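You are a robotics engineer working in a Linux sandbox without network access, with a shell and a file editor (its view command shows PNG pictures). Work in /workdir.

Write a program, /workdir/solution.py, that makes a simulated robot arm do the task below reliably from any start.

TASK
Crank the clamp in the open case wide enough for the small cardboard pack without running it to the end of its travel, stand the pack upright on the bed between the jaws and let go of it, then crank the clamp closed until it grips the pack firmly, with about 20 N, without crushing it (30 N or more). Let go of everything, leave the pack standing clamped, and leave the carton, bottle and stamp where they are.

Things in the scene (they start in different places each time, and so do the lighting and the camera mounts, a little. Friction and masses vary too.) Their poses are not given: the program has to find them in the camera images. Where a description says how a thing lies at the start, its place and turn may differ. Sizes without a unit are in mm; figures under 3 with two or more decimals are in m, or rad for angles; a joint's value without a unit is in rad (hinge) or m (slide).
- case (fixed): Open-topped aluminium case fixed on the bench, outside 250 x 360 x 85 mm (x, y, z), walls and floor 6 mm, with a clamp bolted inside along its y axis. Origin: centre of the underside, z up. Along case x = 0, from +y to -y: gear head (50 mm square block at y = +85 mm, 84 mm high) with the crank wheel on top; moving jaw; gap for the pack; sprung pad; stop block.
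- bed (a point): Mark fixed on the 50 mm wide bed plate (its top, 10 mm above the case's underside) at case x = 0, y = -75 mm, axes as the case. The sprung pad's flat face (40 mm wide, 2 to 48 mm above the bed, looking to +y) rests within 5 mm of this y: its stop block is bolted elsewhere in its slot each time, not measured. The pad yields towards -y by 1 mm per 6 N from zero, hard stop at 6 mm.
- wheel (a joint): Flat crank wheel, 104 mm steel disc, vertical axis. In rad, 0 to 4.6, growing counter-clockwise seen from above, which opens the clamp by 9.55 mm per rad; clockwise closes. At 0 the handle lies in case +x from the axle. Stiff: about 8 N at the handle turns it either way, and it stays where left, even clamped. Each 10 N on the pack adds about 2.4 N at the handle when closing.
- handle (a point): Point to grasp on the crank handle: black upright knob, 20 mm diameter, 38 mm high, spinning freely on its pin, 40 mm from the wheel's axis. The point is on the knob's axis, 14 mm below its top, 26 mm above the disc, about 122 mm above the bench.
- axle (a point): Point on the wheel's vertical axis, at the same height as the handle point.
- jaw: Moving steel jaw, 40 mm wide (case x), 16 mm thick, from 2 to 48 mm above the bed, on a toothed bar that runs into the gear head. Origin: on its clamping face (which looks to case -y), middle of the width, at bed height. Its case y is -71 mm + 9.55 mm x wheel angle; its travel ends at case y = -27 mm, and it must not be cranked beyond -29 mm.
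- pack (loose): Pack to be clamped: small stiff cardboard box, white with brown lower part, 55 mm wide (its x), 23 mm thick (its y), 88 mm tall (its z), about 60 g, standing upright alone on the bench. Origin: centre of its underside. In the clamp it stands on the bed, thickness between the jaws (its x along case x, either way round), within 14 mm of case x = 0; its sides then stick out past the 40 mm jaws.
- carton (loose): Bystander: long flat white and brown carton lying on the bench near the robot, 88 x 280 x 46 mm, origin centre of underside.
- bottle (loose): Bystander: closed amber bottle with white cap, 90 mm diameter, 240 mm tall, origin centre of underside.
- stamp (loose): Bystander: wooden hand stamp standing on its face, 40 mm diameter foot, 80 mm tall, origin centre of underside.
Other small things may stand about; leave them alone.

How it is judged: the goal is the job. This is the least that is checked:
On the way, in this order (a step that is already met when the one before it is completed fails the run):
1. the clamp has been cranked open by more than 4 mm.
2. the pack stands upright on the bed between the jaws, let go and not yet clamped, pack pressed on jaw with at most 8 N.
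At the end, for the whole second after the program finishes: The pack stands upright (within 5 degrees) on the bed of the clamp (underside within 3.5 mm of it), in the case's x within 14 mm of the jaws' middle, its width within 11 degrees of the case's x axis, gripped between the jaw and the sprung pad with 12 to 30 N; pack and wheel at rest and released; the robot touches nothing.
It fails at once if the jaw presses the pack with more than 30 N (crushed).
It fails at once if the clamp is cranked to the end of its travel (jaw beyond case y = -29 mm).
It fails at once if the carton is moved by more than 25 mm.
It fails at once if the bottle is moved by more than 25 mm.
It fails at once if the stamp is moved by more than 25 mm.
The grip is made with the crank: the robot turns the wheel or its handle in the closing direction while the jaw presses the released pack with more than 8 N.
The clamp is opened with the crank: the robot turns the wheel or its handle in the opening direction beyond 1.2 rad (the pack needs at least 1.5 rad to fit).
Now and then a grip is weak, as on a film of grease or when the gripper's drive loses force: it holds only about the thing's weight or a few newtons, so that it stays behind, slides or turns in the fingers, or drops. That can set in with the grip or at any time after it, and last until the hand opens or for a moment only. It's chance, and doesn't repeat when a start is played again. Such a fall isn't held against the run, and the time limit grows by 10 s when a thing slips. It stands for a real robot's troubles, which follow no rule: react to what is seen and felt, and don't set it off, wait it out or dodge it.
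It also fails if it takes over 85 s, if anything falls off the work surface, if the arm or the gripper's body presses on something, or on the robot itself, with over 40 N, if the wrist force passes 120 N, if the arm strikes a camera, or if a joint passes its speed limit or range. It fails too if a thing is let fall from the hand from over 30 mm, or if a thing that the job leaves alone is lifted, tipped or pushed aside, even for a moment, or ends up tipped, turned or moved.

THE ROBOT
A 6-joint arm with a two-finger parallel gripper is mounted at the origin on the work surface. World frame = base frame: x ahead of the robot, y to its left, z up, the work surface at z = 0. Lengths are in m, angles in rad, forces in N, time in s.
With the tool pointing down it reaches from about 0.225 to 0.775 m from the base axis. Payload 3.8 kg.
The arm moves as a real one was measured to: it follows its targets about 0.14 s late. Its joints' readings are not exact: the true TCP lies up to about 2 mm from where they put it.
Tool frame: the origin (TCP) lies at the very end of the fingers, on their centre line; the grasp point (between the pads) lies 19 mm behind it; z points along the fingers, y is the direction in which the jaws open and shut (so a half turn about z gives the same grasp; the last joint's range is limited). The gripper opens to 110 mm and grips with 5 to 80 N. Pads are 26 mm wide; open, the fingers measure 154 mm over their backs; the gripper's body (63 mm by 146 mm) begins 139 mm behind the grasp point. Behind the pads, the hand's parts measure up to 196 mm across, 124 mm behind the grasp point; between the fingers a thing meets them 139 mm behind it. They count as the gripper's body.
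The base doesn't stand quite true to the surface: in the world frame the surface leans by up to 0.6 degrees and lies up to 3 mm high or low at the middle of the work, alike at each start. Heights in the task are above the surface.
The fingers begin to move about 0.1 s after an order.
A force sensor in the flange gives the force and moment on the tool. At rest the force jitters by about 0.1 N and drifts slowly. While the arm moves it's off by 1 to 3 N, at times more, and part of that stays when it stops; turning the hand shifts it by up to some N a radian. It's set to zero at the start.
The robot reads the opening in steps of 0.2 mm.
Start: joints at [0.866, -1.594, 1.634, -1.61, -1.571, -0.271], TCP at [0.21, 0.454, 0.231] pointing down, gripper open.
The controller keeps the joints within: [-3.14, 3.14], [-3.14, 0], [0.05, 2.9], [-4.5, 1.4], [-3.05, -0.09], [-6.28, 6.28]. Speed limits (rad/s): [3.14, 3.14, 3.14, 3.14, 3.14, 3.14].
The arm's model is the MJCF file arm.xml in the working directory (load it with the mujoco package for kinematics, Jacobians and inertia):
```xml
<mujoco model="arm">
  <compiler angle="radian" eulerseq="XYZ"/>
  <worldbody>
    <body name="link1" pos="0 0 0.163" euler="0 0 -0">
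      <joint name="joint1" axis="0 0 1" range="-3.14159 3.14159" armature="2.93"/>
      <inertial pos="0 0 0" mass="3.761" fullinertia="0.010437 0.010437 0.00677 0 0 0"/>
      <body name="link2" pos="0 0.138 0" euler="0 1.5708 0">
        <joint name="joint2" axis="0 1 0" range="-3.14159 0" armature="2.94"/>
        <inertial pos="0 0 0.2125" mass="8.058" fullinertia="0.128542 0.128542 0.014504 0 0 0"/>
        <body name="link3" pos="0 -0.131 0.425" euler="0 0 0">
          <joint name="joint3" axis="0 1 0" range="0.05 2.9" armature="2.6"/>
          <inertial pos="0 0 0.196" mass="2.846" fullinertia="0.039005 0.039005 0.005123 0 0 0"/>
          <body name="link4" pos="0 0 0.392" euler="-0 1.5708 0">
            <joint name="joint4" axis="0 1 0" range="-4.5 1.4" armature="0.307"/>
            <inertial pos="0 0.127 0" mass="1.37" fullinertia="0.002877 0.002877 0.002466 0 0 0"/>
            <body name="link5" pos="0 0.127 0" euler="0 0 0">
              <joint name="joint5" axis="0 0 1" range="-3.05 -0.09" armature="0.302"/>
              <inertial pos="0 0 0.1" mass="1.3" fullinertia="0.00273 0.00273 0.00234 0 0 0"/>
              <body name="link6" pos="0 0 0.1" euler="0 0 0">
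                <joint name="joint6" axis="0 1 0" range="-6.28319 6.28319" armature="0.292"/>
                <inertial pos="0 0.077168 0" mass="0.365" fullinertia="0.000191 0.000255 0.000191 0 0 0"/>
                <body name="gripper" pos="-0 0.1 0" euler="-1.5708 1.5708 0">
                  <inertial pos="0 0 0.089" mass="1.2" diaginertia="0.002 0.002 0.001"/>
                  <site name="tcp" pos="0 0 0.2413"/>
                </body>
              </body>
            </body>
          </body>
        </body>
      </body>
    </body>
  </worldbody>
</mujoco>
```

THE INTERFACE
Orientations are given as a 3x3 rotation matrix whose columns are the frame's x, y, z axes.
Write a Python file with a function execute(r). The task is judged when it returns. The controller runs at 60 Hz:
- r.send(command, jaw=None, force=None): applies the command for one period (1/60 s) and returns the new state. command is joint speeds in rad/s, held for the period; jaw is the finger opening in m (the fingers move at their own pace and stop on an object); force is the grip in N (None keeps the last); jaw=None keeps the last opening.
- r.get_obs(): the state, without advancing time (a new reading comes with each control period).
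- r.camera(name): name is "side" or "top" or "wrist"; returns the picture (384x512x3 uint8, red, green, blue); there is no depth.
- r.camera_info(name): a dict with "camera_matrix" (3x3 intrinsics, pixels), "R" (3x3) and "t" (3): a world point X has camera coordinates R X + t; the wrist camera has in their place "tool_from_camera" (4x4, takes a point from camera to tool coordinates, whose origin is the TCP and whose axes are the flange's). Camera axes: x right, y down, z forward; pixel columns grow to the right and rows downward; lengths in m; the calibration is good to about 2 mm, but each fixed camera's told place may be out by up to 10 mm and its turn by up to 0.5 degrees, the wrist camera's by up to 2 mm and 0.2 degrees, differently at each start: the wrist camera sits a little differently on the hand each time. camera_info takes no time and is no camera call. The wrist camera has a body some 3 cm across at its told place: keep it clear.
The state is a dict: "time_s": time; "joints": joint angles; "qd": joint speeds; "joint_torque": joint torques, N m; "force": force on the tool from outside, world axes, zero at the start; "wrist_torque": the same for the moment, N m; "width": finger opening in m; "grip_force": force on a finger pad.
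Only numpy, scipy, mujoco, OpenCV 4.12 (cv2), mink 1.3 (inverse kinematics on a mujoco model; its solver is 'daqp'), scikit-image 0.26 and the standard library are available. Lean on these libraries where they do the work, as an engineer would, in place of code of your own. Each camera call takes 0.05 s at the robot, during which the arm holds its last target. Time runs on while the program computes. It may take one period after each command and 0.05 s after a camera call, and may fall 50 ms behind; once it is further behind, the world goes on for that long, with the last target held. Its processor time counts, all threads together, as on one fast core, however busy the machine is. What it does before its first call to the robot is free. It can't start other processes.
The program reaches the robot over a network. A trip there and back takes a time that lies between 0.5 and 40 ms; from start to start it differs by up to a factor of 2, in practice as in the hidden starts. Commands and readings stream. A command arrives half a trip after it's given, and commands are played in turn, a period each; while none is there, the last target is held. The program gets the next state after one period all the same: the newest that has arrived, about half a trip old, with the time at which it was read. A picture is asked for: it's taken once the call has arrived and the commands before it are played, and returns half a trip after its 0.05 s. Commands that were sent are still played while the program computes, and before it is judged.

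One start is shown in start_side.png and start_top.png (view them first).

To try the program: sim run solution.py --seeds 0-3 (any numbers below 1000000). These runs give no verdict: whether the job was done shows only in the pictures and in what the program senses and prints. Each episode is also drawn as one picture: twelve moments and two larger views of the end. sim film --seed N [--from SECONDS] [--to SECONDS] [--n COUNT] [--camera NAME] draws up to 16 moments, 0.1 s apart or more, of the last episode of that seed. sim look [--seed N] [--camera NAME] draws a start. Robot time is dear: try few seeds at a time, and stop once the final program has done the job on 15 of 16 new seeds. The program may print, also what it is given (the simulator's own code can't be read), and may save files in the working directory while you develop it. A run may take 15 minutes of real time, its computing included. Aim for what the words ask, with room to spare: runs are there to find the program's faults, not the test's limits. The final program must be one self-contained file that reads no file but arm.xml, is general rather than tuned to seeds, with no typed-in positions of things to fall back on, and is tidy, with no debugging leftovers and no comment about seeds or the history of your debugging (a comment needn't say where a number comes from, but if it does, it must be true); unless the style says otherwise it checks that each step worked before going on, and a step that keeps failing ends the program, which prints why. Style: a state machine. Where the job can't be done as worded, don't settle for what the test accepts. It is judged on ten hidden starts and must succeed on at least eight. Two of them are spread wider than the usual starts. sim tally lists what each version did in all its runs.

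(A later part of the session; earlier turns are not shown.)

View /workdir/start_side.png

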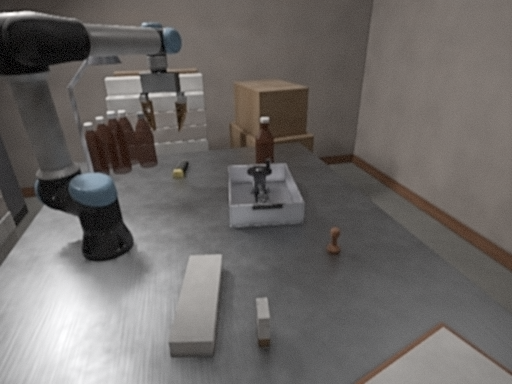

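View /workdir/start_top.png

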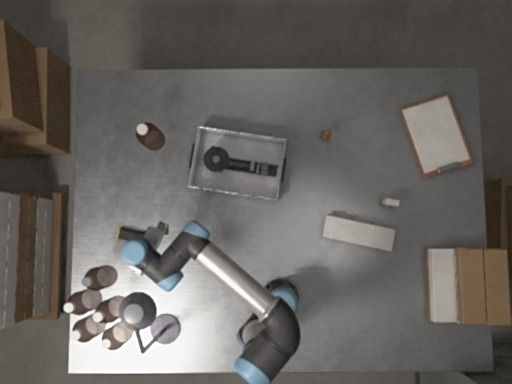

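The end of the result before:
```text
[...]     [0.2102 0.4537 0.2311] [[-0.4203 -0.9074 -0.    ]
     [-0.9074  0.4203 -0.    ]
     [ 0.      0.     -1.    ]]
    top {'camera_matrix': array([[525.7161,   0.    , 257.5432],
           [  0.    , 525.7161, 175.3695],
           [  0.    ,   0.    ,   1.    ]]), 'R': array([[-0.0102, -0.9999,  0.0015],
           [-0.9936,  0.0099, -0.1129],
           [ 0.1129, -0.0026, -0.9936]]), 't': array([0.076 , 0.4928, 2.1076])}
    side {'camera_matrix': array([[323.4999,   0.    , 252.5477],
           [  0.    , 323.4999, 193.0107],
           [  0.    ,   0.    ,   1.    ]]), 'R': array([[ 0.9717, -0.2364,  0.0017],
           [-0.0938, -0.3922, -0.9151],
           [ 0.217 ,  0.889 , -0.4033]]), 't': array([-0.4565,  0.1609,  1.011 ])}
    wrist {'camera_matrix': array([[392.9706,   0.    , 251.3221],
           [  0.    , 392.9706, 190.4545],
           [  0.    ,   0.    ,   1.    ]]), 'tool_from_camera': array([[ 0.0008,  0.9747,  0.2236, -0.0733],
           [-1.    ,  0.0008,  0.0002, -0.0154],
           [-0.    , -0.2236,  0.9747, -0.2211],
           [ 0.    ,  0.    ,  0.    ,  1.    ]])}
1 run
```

```bash
cd /workdir; cat > dev/probe1.py <<'E'
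import numpy as np, mujoco, cv2, pickle, mink
from scipy.spatial.transform import Rotation as Rot
np.set_printoptions(precision=4,suppress=True)
DT=1/60
def down(yaw,tilt=0):
    return Rot.from_euler('z',yaw).as_matrix()@np.diag([1.,-1,-1])@Rot.from_euler('y',tilt).as_matrix()
class Arm:
    def __init__(s,r):
        s.m=mujoco.MjModel.from_xml_path('arm.xml'); s.d=mujoco.MjData(s.m)
        s.cfg=mink.Configuration(s.m); s.task=mink.FrameTask('tcp','site',1.0,0.3)
        s.r=r; s.o=r.get_obs(); s.q=np.array(s.o['joints']); s.p,s.R=s.fk(s.q); s.log=[]; s.shots=[]
    def fk(s,q):
        s.d.qpos[:]=q; mujoco.mj_kinematics(s.m,s.d); return s.d.site_xpos[0].copy(), s.d.site_xmat[0].reshape(3,3).copy()
    def step(s,p,R,jaw=None,force=None):
        s.cfg.update(s.q); s.task.set_target(mink.SE3.from_rotation_and_translation(mink.SO3.from_matrix(R),p))
        v=mink.solve_ik(s.cfg,[s.task],DT,'daqp',1e-9); v=v/max(1,np.abs(v).max()/2.5)
        s.q=s.q+v*DT; s.p,s.R=p,R; s.o=s.r.send(v,jaw,force)
        s.log.append((s.o,s.q.copy(),p.copy()))
    def move(s,p,R,v=0.4,w=1.5,jaw=None):
        p0,R0=s.p,s.R; rv=Rot.from_matrix(R@R0.T).as_rotvec(); p=np.array(p)
        T=max(0.4,1.875*np.linalg.norm(p-p0)/v,1.875*np.linalg.norm(rv)/w); n=int(T/DT)
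        for i in range(1,n+1):
            u=i/n; u=u**3*(10-15*u+6*u*u); s.step(p0+u*(p-p0),Rot.from_rotvec(u*rv).as_matrix()@R0,jaw)
    def wait(s,t,jaw=None,force=None):
        for i in range(int(t/DT)): s.step(s.p,s.R,jaw,force)
    def shot(s,tag):
        s.wait(0.45); im=s.r.camera('wrist'); s.wait(0.05); p,R=s.fk(s.o['joints'])
        s.shots.append((tag,im,p,R))
def execute(r):
    a=Arm(r); infos={n:r.camera_info(n) for n in ('top','side','wrist')}
    top,side=r.camera('top'),r.camera('side')
    def ray(px,z):
        I=infos['top']; c=-I['R'].T@I['t']; d=I['R'].T@np.linalg.solve(I['camera_matrix'],[*px,1]); return c+d*(z-c[2])/d[2]
    w=ray((229,140),.096); e=ray((281,160),.03); pk=ray((321,141),.088)
    ey=(w-e)*[1,1,0]; ey/=np.linalg.norm(ey); ex=np.array([ey[1],-ey[0],0]); yaw=np.arctan2(ex[1],ex[0]); o=w*[1,1,0]-.085*ey
    print(w,e,pk,yaw)
    Z=np.array([0,0,1.])
    a.move(a.p+[0,0,.08],a.R)
    a.move(o-.05*ex+.3*Z,down(yaw+np.pi),.6); a.shot('high')
    a.move(o-.07*ex+.17*Z,down(yaw+np.pi)); a.shot('mid')
    a.move(o-.07*ex-.075*ey+.11*Z,down(yaw+np.pi)); a.shot('pad')
    a.move(o-.07*ex+.085*ey+.16*Z,down(yaw+np.pi)); a.shot('wheel')
    a.move(o-.07*ey+.18*Z,down(yaw-np.pi/2)); a.shot('along')
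    a.move(pk*[1,1,0]-.05*ex+.2*Z,down(yaw+np.pi)); a.shot('pack')
    a.move(pk*[1,1,0]-.12*ex+.15*Z,down(yaw+np.pi)); a.shot('pack2')
    a.wait(1,jaw=0.023); a.shot('closed')
    pickle.dump(dict(infos=infos,top=top,side=side,shots=a.shots,log=a.log),open('dev/data/p1.pkl','wb'))
E
sim run dev/probe1.py --seeds 0; python -c "
import pickle,cv2,numpy as np
D=pickle.load(open('dev/data/p1.pkl','rb'))
ims=[s[1][...,::-1] for s in D['shots']]
cv2.imwrite('dev/v.png',np.vstack([np.hstack(ims[:4]),np.hstack(ims[4:])]))
cv2.imwrite('dev/v2.png',np.vstack([np.hstack([cv2.resize(ims[i],None,fx=2,fy=2,interpolation=cv2.INTER_CUBIC) for i in p]) for p in [(1,2),(3,4)]]))
"
```

```text
seed 0: ran (15.2 s)
  peaks (forces smoothed over 0.04 s; joint_speed as a share of its limit): {'wrist_N': 2.98, 'joint_speed': 0.56}
  printed:
    [0.628  0.1829 0.096 ] [ 0.5554 -0.0251  0.03  ] [ 0.6218 -0.1826  0.088 ] -0.3359705857867005
seed 0 drawn, picture: /workdir/pics/film_2_0.png
1 run
```

View /workdir/dev/v.png

View /workdir/dev/v2.png

View /workdir/pics/film_2_0.png

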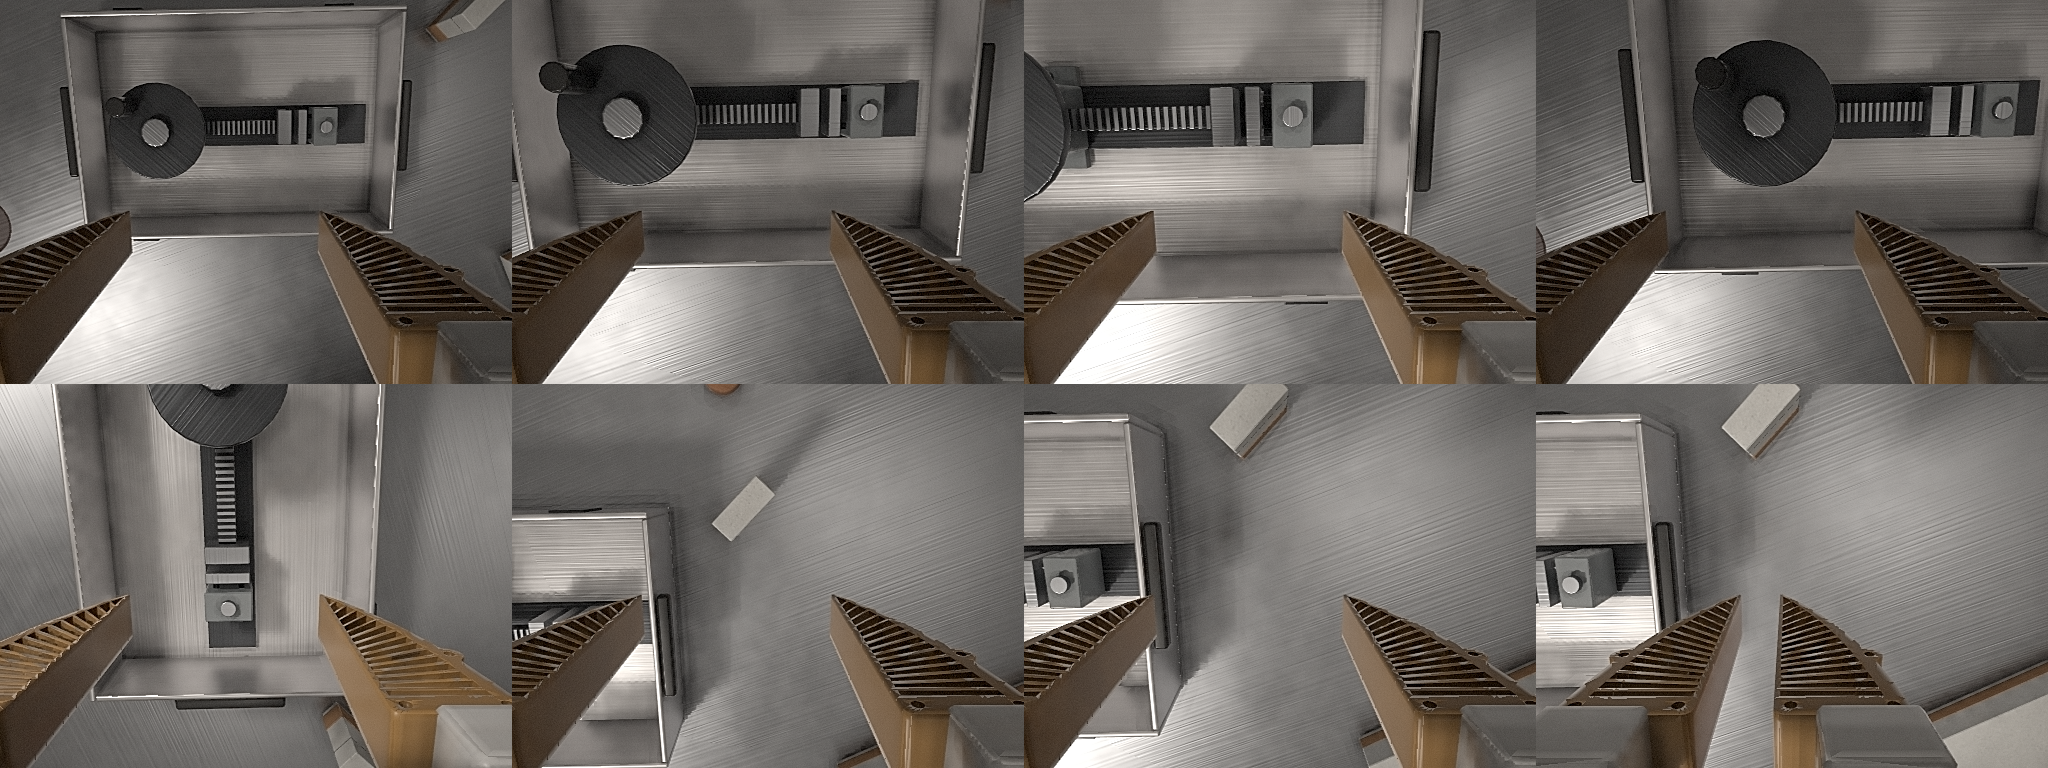

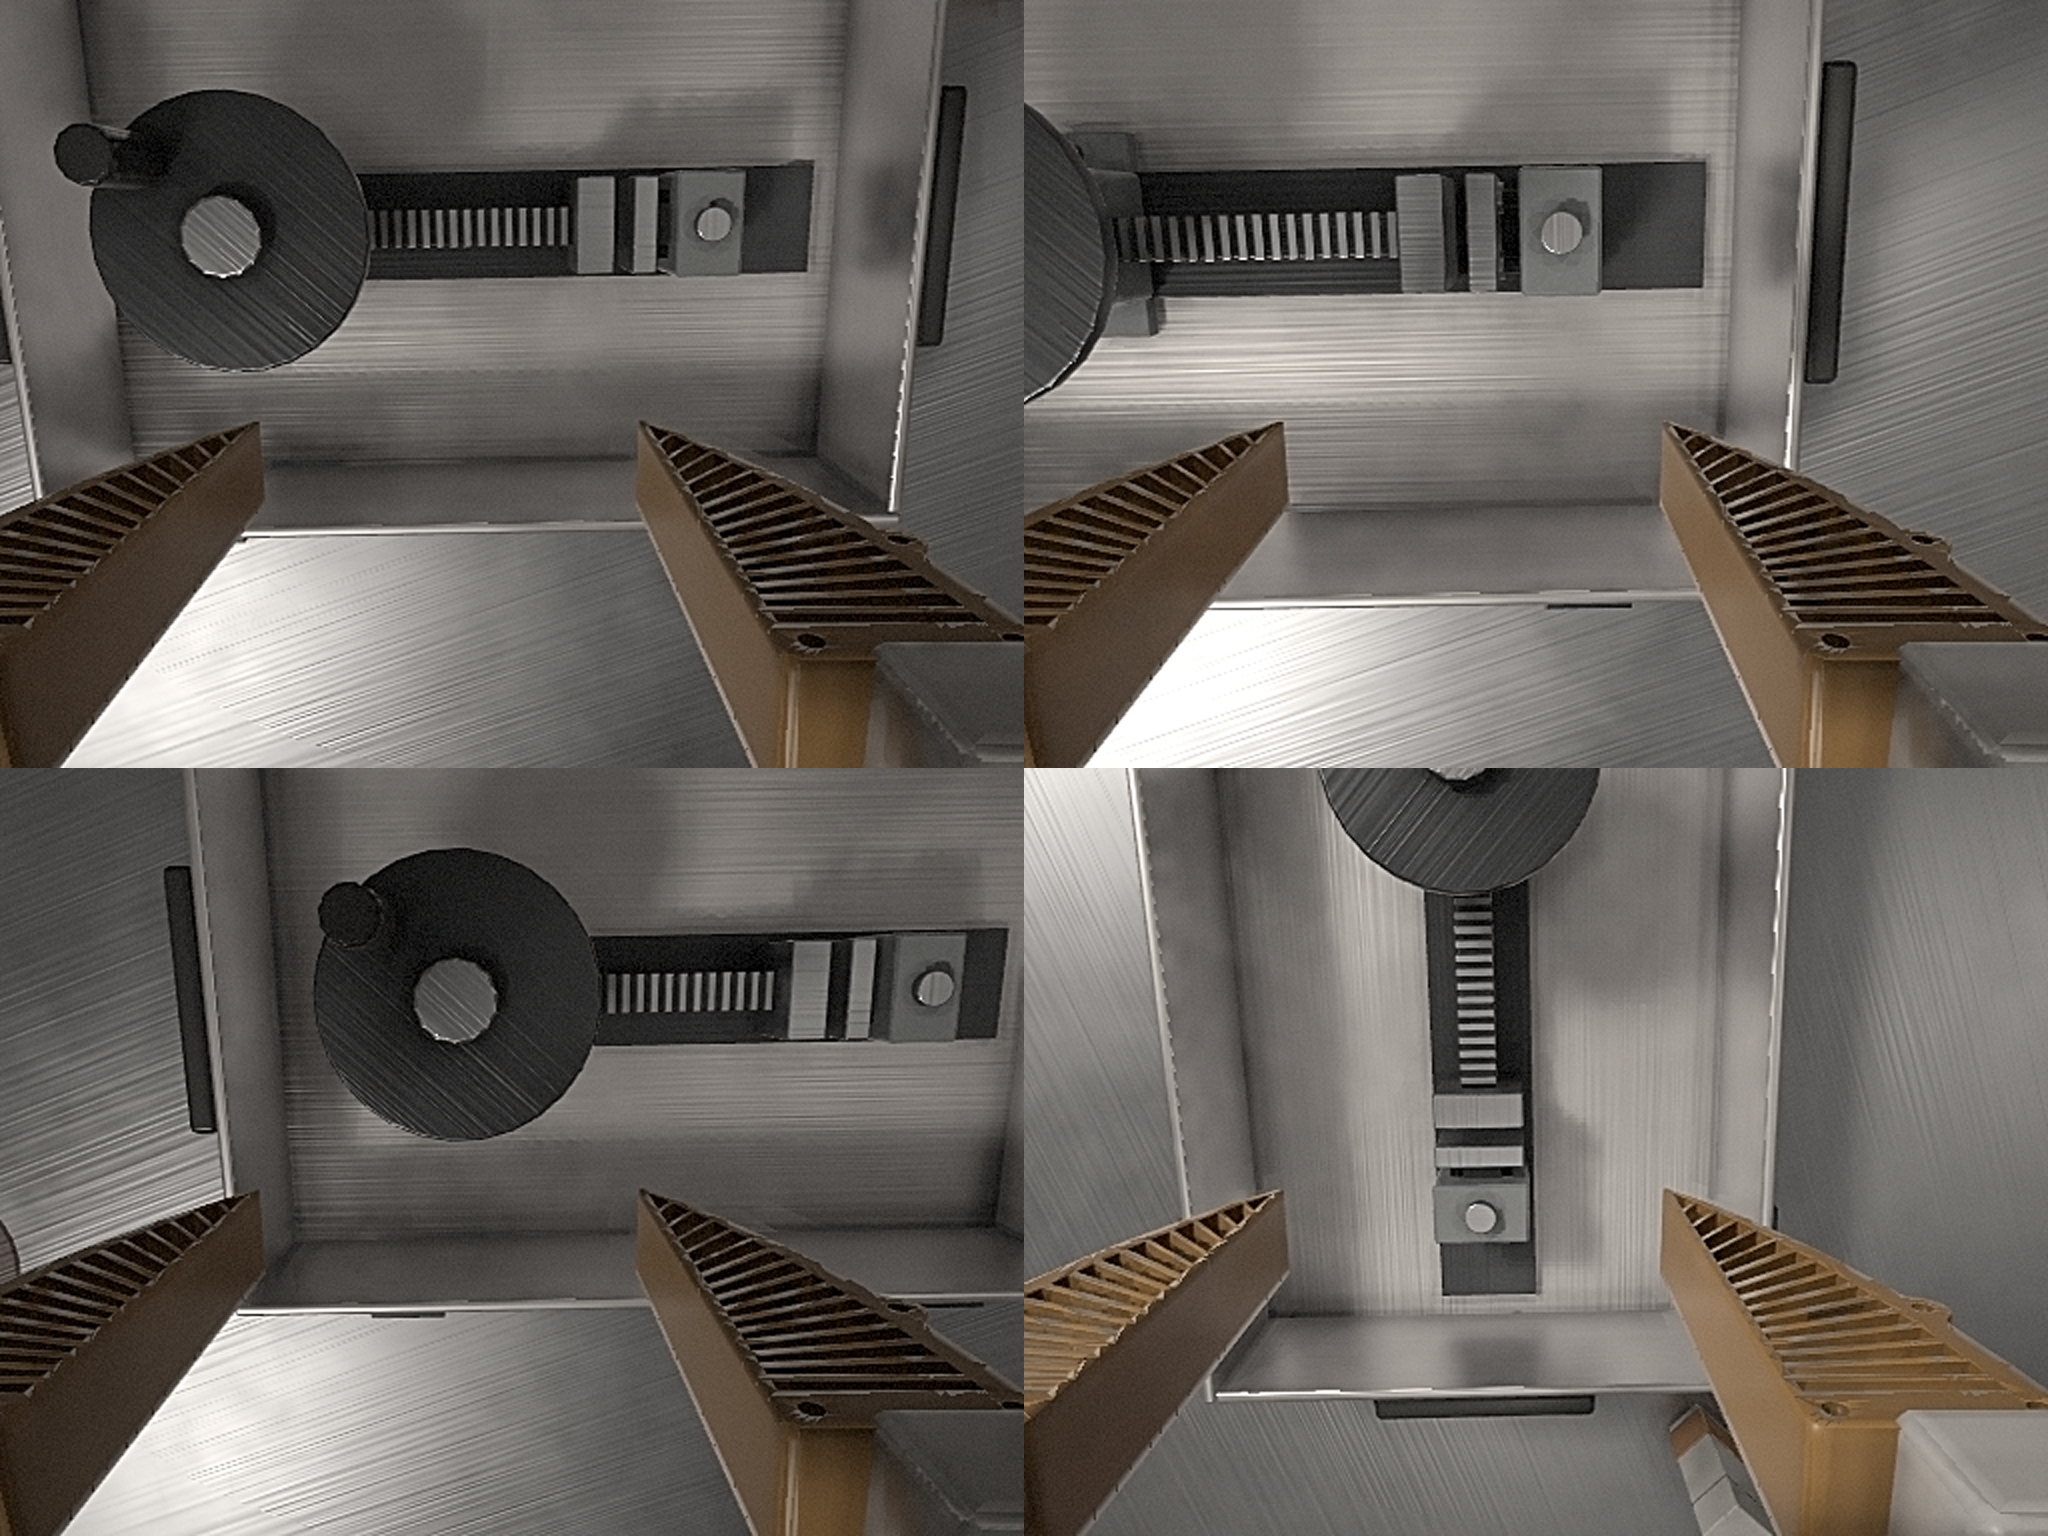

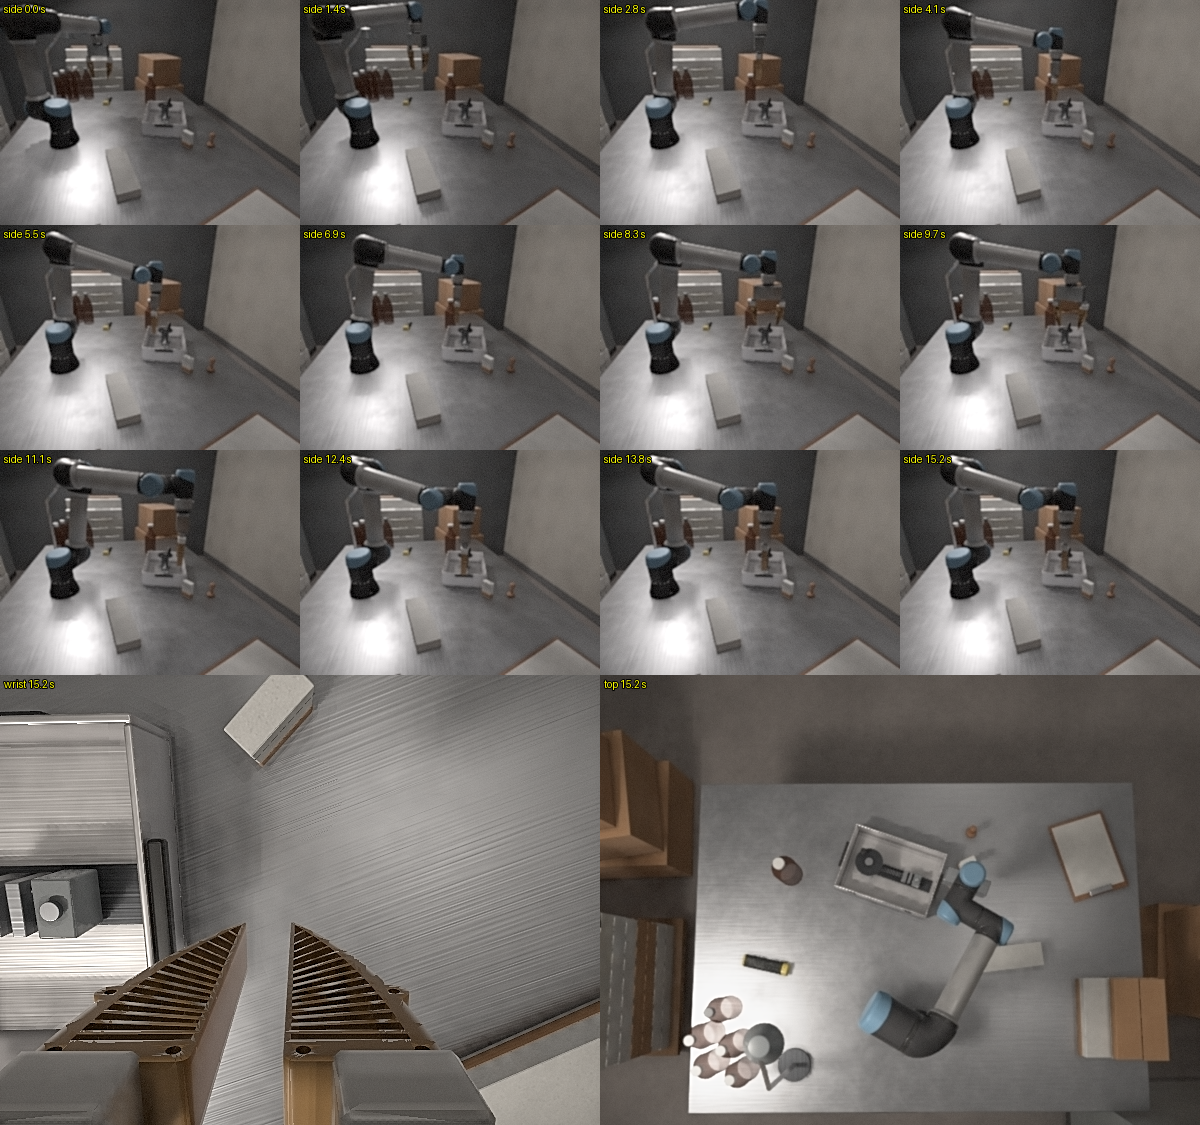

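```bash
cd /workdir; cat > dev/rect.py <<'E'
import pickle,cv2,numpy as np
import matplotlib
E
python -c "import matplotlib; print(matplotlib.__version__)"; cat > dev/rect.py <<'E'
import pickle,cv2,numpy as np
np.set_printoptions(precision=4,suppress=True)
D=pickle.load(open('dev/data/p1.pkl','rb'))
I=D['infos']['wrist'];K=I['camera_matrix'];T=I['tool_from_camera']
yaw=-0.336;ex=np.array([np.cos(yaw),np.sin(yaw),0]);ey=np.array([-ex[1],ex[0],0]);o=np.array([.628,.1829,0])-.085*ey
def rect(s,z):
    _,im,p,R=s; Rc=R@T[:3,:3]; c=p+R@T[:3,3]
    ys=np.arange(160,-180,-.2)/1e3; xs=np.arange(60,-60,-.2)/1e3
    P=o+xs[:,None,None]*ex+ys[None,:,None]*ey+[0,0,z]
    u=((P-c)@Rc)@K.T; u=(u[...,:2]/u[...,2:]).astype('f4')
    out=cv2.remap(im,u[...,0],u[...,1],cv2.INTER_CUBIC)[...,::-1].copy()
    out=(255*(out/255.)**.7).astype('u1')
    for y in range(160,-180,-10):
        cv2.line(out,((160-y)*5,0),((160-y)*5,15),(0,0,255)); cv2.putText(out,str(y),((160-y)*5-12,28),0,.4,(0,0,255))
    for x in range(60,-60,-10): cv2.line(out,(0,(60-x)*5),(15,(60-x)*5),(0,0,255))
    return out
S=D['shots']
cv2.imwrite('dev/v.png',np.vstack([rect(S[i],.058)[:,:] for i in (1,2,4)]))
L=D['log']
t=np.array([l[0]['time_s'] for l in L]);q=np.array([l[0]['joints'] for l in L]);qc=np.array([l[1] for l in L]);f=np.array([l[0]['force'] for l in L])
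for i in range(0,len(t),15): print(round(t[i],2),(q[i]-qc[i])*1e3,f[i].round(2),L[i][0]['width'])
E
python dev/rect.py
```

View /workdir/dev/v.png

```text
0.12 [ 0.012   0.0051  0.1337 -0.1388 -0.      0.012 ] [ 0.07 -0.07  0.12] 0.110547
0.38 [   0.012    -5.2767  108.889  -101.2483   -0.        0.012 ] [-1.2   1.35 -1.  ] 0.110547
0.62 [  2.1631  -0.793   10.9297 -11.9367   0.      -1.0156] [-0.56  0.18  0.41] 0.110547
0.88 [ 37.1437  12.9991 -13.3431   0.1881   0.1441 -17.0666] [-1.08  1.11 -0.34] 0.110547
1.12 [ 93.1775  19.9401 -21.253    1.2894   0.1683 -39.4383] [ 0.33  1.59 -0.01] 0.110547
1.38 [127.9352  -2.5118  -1.6755   3.8646   0.0964 -59.2554] [ 3.18  0.8  -1.71] 0.110547
1.62 [112.8719 -38.0143  32.6446   5.1676  -0.0117 -77.1912] [ 6.68 -2.74  1.42] 0.110547
1.88 [ 68.3905 -47.6621  47.4647   0.2237  -0.096  -71.6065] [ 8.71 -8.1  -0.13] 0.110547
2.12 [ 26.1317 -25.4326  27.8114  -2.1123  -0.1321 -35.7322] [  7.61 -10.02  -0.3 ] 0.110547
2.38 [ 2.494  -2.6827  3.2406 -0.4353 -0.0722 -4.1449] [  7.55 -10.97  -0.62] 0.110547
2.62 [ 0.07   -0.0547  0.1086 -0.0153 -0.0002 -0.1369] [  7.88 -10.58  -0.44] 0.110547
2.92 [-0.0074  0.1348 -0.6914  0.5592 -0.0002 -0.0103] [  7.97 -10.38  -0.5 ] 0.110547
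3.18 [  -3.4514   17.1444 -120.8228  101.5449   -0.0122   -3.3703] [  7.94 -10.9    2.35] 0.110547
3.42 [ -2.4954   0.9778 -73.4423  73.547    0.0238  -2.5463] [  7.12 -10.78  -1.31] 0.110547
3.68 [-0.0759  0.1995 -3.2019  3.6529 -0.0002 -0.1148] [  7.78 -10.65  -0.28] 0.110547
3.92 [ 0.0081  0.0075 -0.0939  0.1249 -0.0002  0.0052] [  7.87 -10.76  -0.11] 0.110547
4.23 [ 37.9596  16.9378 -62.5761  44.585    0.2399  37.5126] [ 8.99 -9.14  2.32] 0.110547
4.48 [ 34.7823   8.8282 -47.5643  39.4952  -0.2041  34.8754] [  7.17 -11.34  -1.99] 0.110547
4.73 [ 1.0501  0.3683 -1.7197  1.6304 -0.0361  1.4192] [  7.98 -10.52   0.18] 0.110547
5.03 [ 0.0181 -0.0037 -0.0277  0.0344 -0.0001  0.0272] [  7.85 -10.24  -0.06] 0.110547
5.28 [-39.167  -16.3209  34.7514 -18.0197  -0.2161 -38.6779] [  7.67 -13.07  -1.22] 0.110547
5.53 [-83.0736 -51.3372  98.4989 -46.9554  -0.1203 -82.4526] [  7.98 -11.95   0.22] 0.110547
5.78 [-27.0108 -22.1265  41.0627 -19.5101   0.2516 -27.7217] [  8.87 -10.33   1.02] 0.110547
6.03 [-0.8419 -0.7891  1.6116 -0.8564  0.0476 -1.1808] [  8.02 -10.69  -0.27] 0.110547
6.28 [-0.0139 -0.0211  0.0516 -0.0284 -0.0004 -0.0288] [  7.6  -10.79  -0.81] 0.110547
6.59 [ 2.2352  0.8795 -0.6979 -0.1795  0.0116 14.4114] [  7.81 -10.53  -0.77] 0.110547
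6.84 [13.7598  5.0541 -3.8511 -1.1524  0.0598 86.4334] [ 8.11 -9.42 -0.23] 0.110547
7.09 [ 27.6236   8.6837  -5.8481  -2.772    0.06   173.0948] [ 7.06 -6.6   0.47] 0.110547
7.34 [ 36.3793   8.476   -3.9829  -4.4519   0.0237 227.3036] [ 8.3  -5.2   0.02] 0.110547
7.59 [ 35.883    5.0747   0.1046  -5.1969  -0.0133 224.9776] [ 4.66 -1.74 -0.71] 0.110547
7.84 [ 26.3351   1.6215   2.6384  -4.3009  -0.0383 166.9777] [2.39 0.09 0.25] 0.110547
8.09 [12.2587  0.1579  1.9811 -2.1797 -0.051  79.1506] [-0.42  0.93  0.34] 0.110547
8.34 [ 1.6387  0.0008  0.2989 -0.3884 -0.0391 11.4481] [-1.54  0.15  0.84] 0.110547
8.59 [ 0.0427  0.0008  0.0109 -0.0164 -0.0031  0.4201] [-1.29  0.75 -0.12] 0.110547
8.89 [ 0.0067  0.0008 -0.0011  0.0076 -0.0031  0.0121] [-1.39  0.72  0.06] 0.110547
9.14 [  4.8139   0.5508   0.0317  -0.5752   0.021  -16.1822] [-1.06  1.08  0.17] 0.110547
9.39 [ 20.1006   1.6617   0.9249  -2.5435   0.0694 -68.1088] [-1.3   1.02  0.03] 0.110547
9.64 [  35.5237    0.3687    4.7445   -5.0824    0.0582 -122.6018] [ 3.48 -1.28  0.48] 0.110547
9.89 [  42.5767   -4.1269   11.2642   -7.143     0.023  -152.287 ] [ 3.01 -1.66 -0.39] 0.110547
10.14 [  38.3075   -8.3426   15.9849   -7.6729   -0.0244 -144.3733] [ 7.16 -3.73 -1.6 ] 0.110547
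10.39 [  25.3879   -8.2095   14.1631   -5.9849   -0.0481 -101.1265] [ 7.88 -7.31 -1.02] 0.110547
10.64 [ 10.0313  -3.8743   6.5234  -2.6567  -0.0601 -41.9325] [  8.58 -11.47  -0.14] 0.110547
10.89 [ 0.8469 -0.3378  0.6237 -0.3296 -0.0241 -4.112 ] [  7.94 -10.23   0.31] 0.110547
11.14 [ 0.0309 -0.0138  0.0117 -0.0056 -0.0001 -0.14  ] [  7.61 -10.15  -0.3 ] 0.110547
11.45 [ 0.3359  2.5258 -5.1852  2.6517 -0.0001  0.333 ] [ 7.72 -9.91 -0.47] 0.110547
11.7 [  11.5392   71.1122 -144.5933   72.6815    0.0359   11.5362] [  8.56 -11.93   1.14] 0.110547
11.95 [ 0.932   4.5758 -9.646   5.6746 -0.0361  0.929 ] [  8.79 -10.71  -0.74] 0.110547
12.2 [ 0.032   0.1118 -0.31    0.1906 -0.0001  0.041 ] [  8.55 -10.78   0.06] 0.110547
12.5 [ 0.008  -0.0082 -0.01    0.0106 -0.0001  0.005 ] [  8.51 -10.74   0.14] 0.101388
12.75 [ 0.008   0.0038  0.002  -0.0014 -0.0001  0.005 ] [  8.23 -10.75   0.1 ] 0.02556
13.0 [ 0.008  -0.0082  0.002  -0.0014 -0.0001  0.005 ] [  8.44 -10.69  -0.12] 0.023004
13.25 [ 0.008  -0.0082  0.002   0.0106 -0.0001  0.017 ] [  8.38 -10.71   0.12] 0.023004
13.5 [ 0.008  -0.0082  0.002  -0.0014 -0.0001  0.017 ] [  8.43 -10.71  -0.05] 0.023004
13.75 [ 0.008  -0.0082 -0.01    0.0106 -0.0001  0.005 ] [  8.11 -10.69   0.03] 0.023004
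Traceback (most recent call last):
  File "<string>", line 1, in <module>
    import matplotlib; print(matplotlib.__version__)
    ^^^^^^^^^^^^^^^^^
ModuleNotFoundError: No module named 'matplotlib'
```

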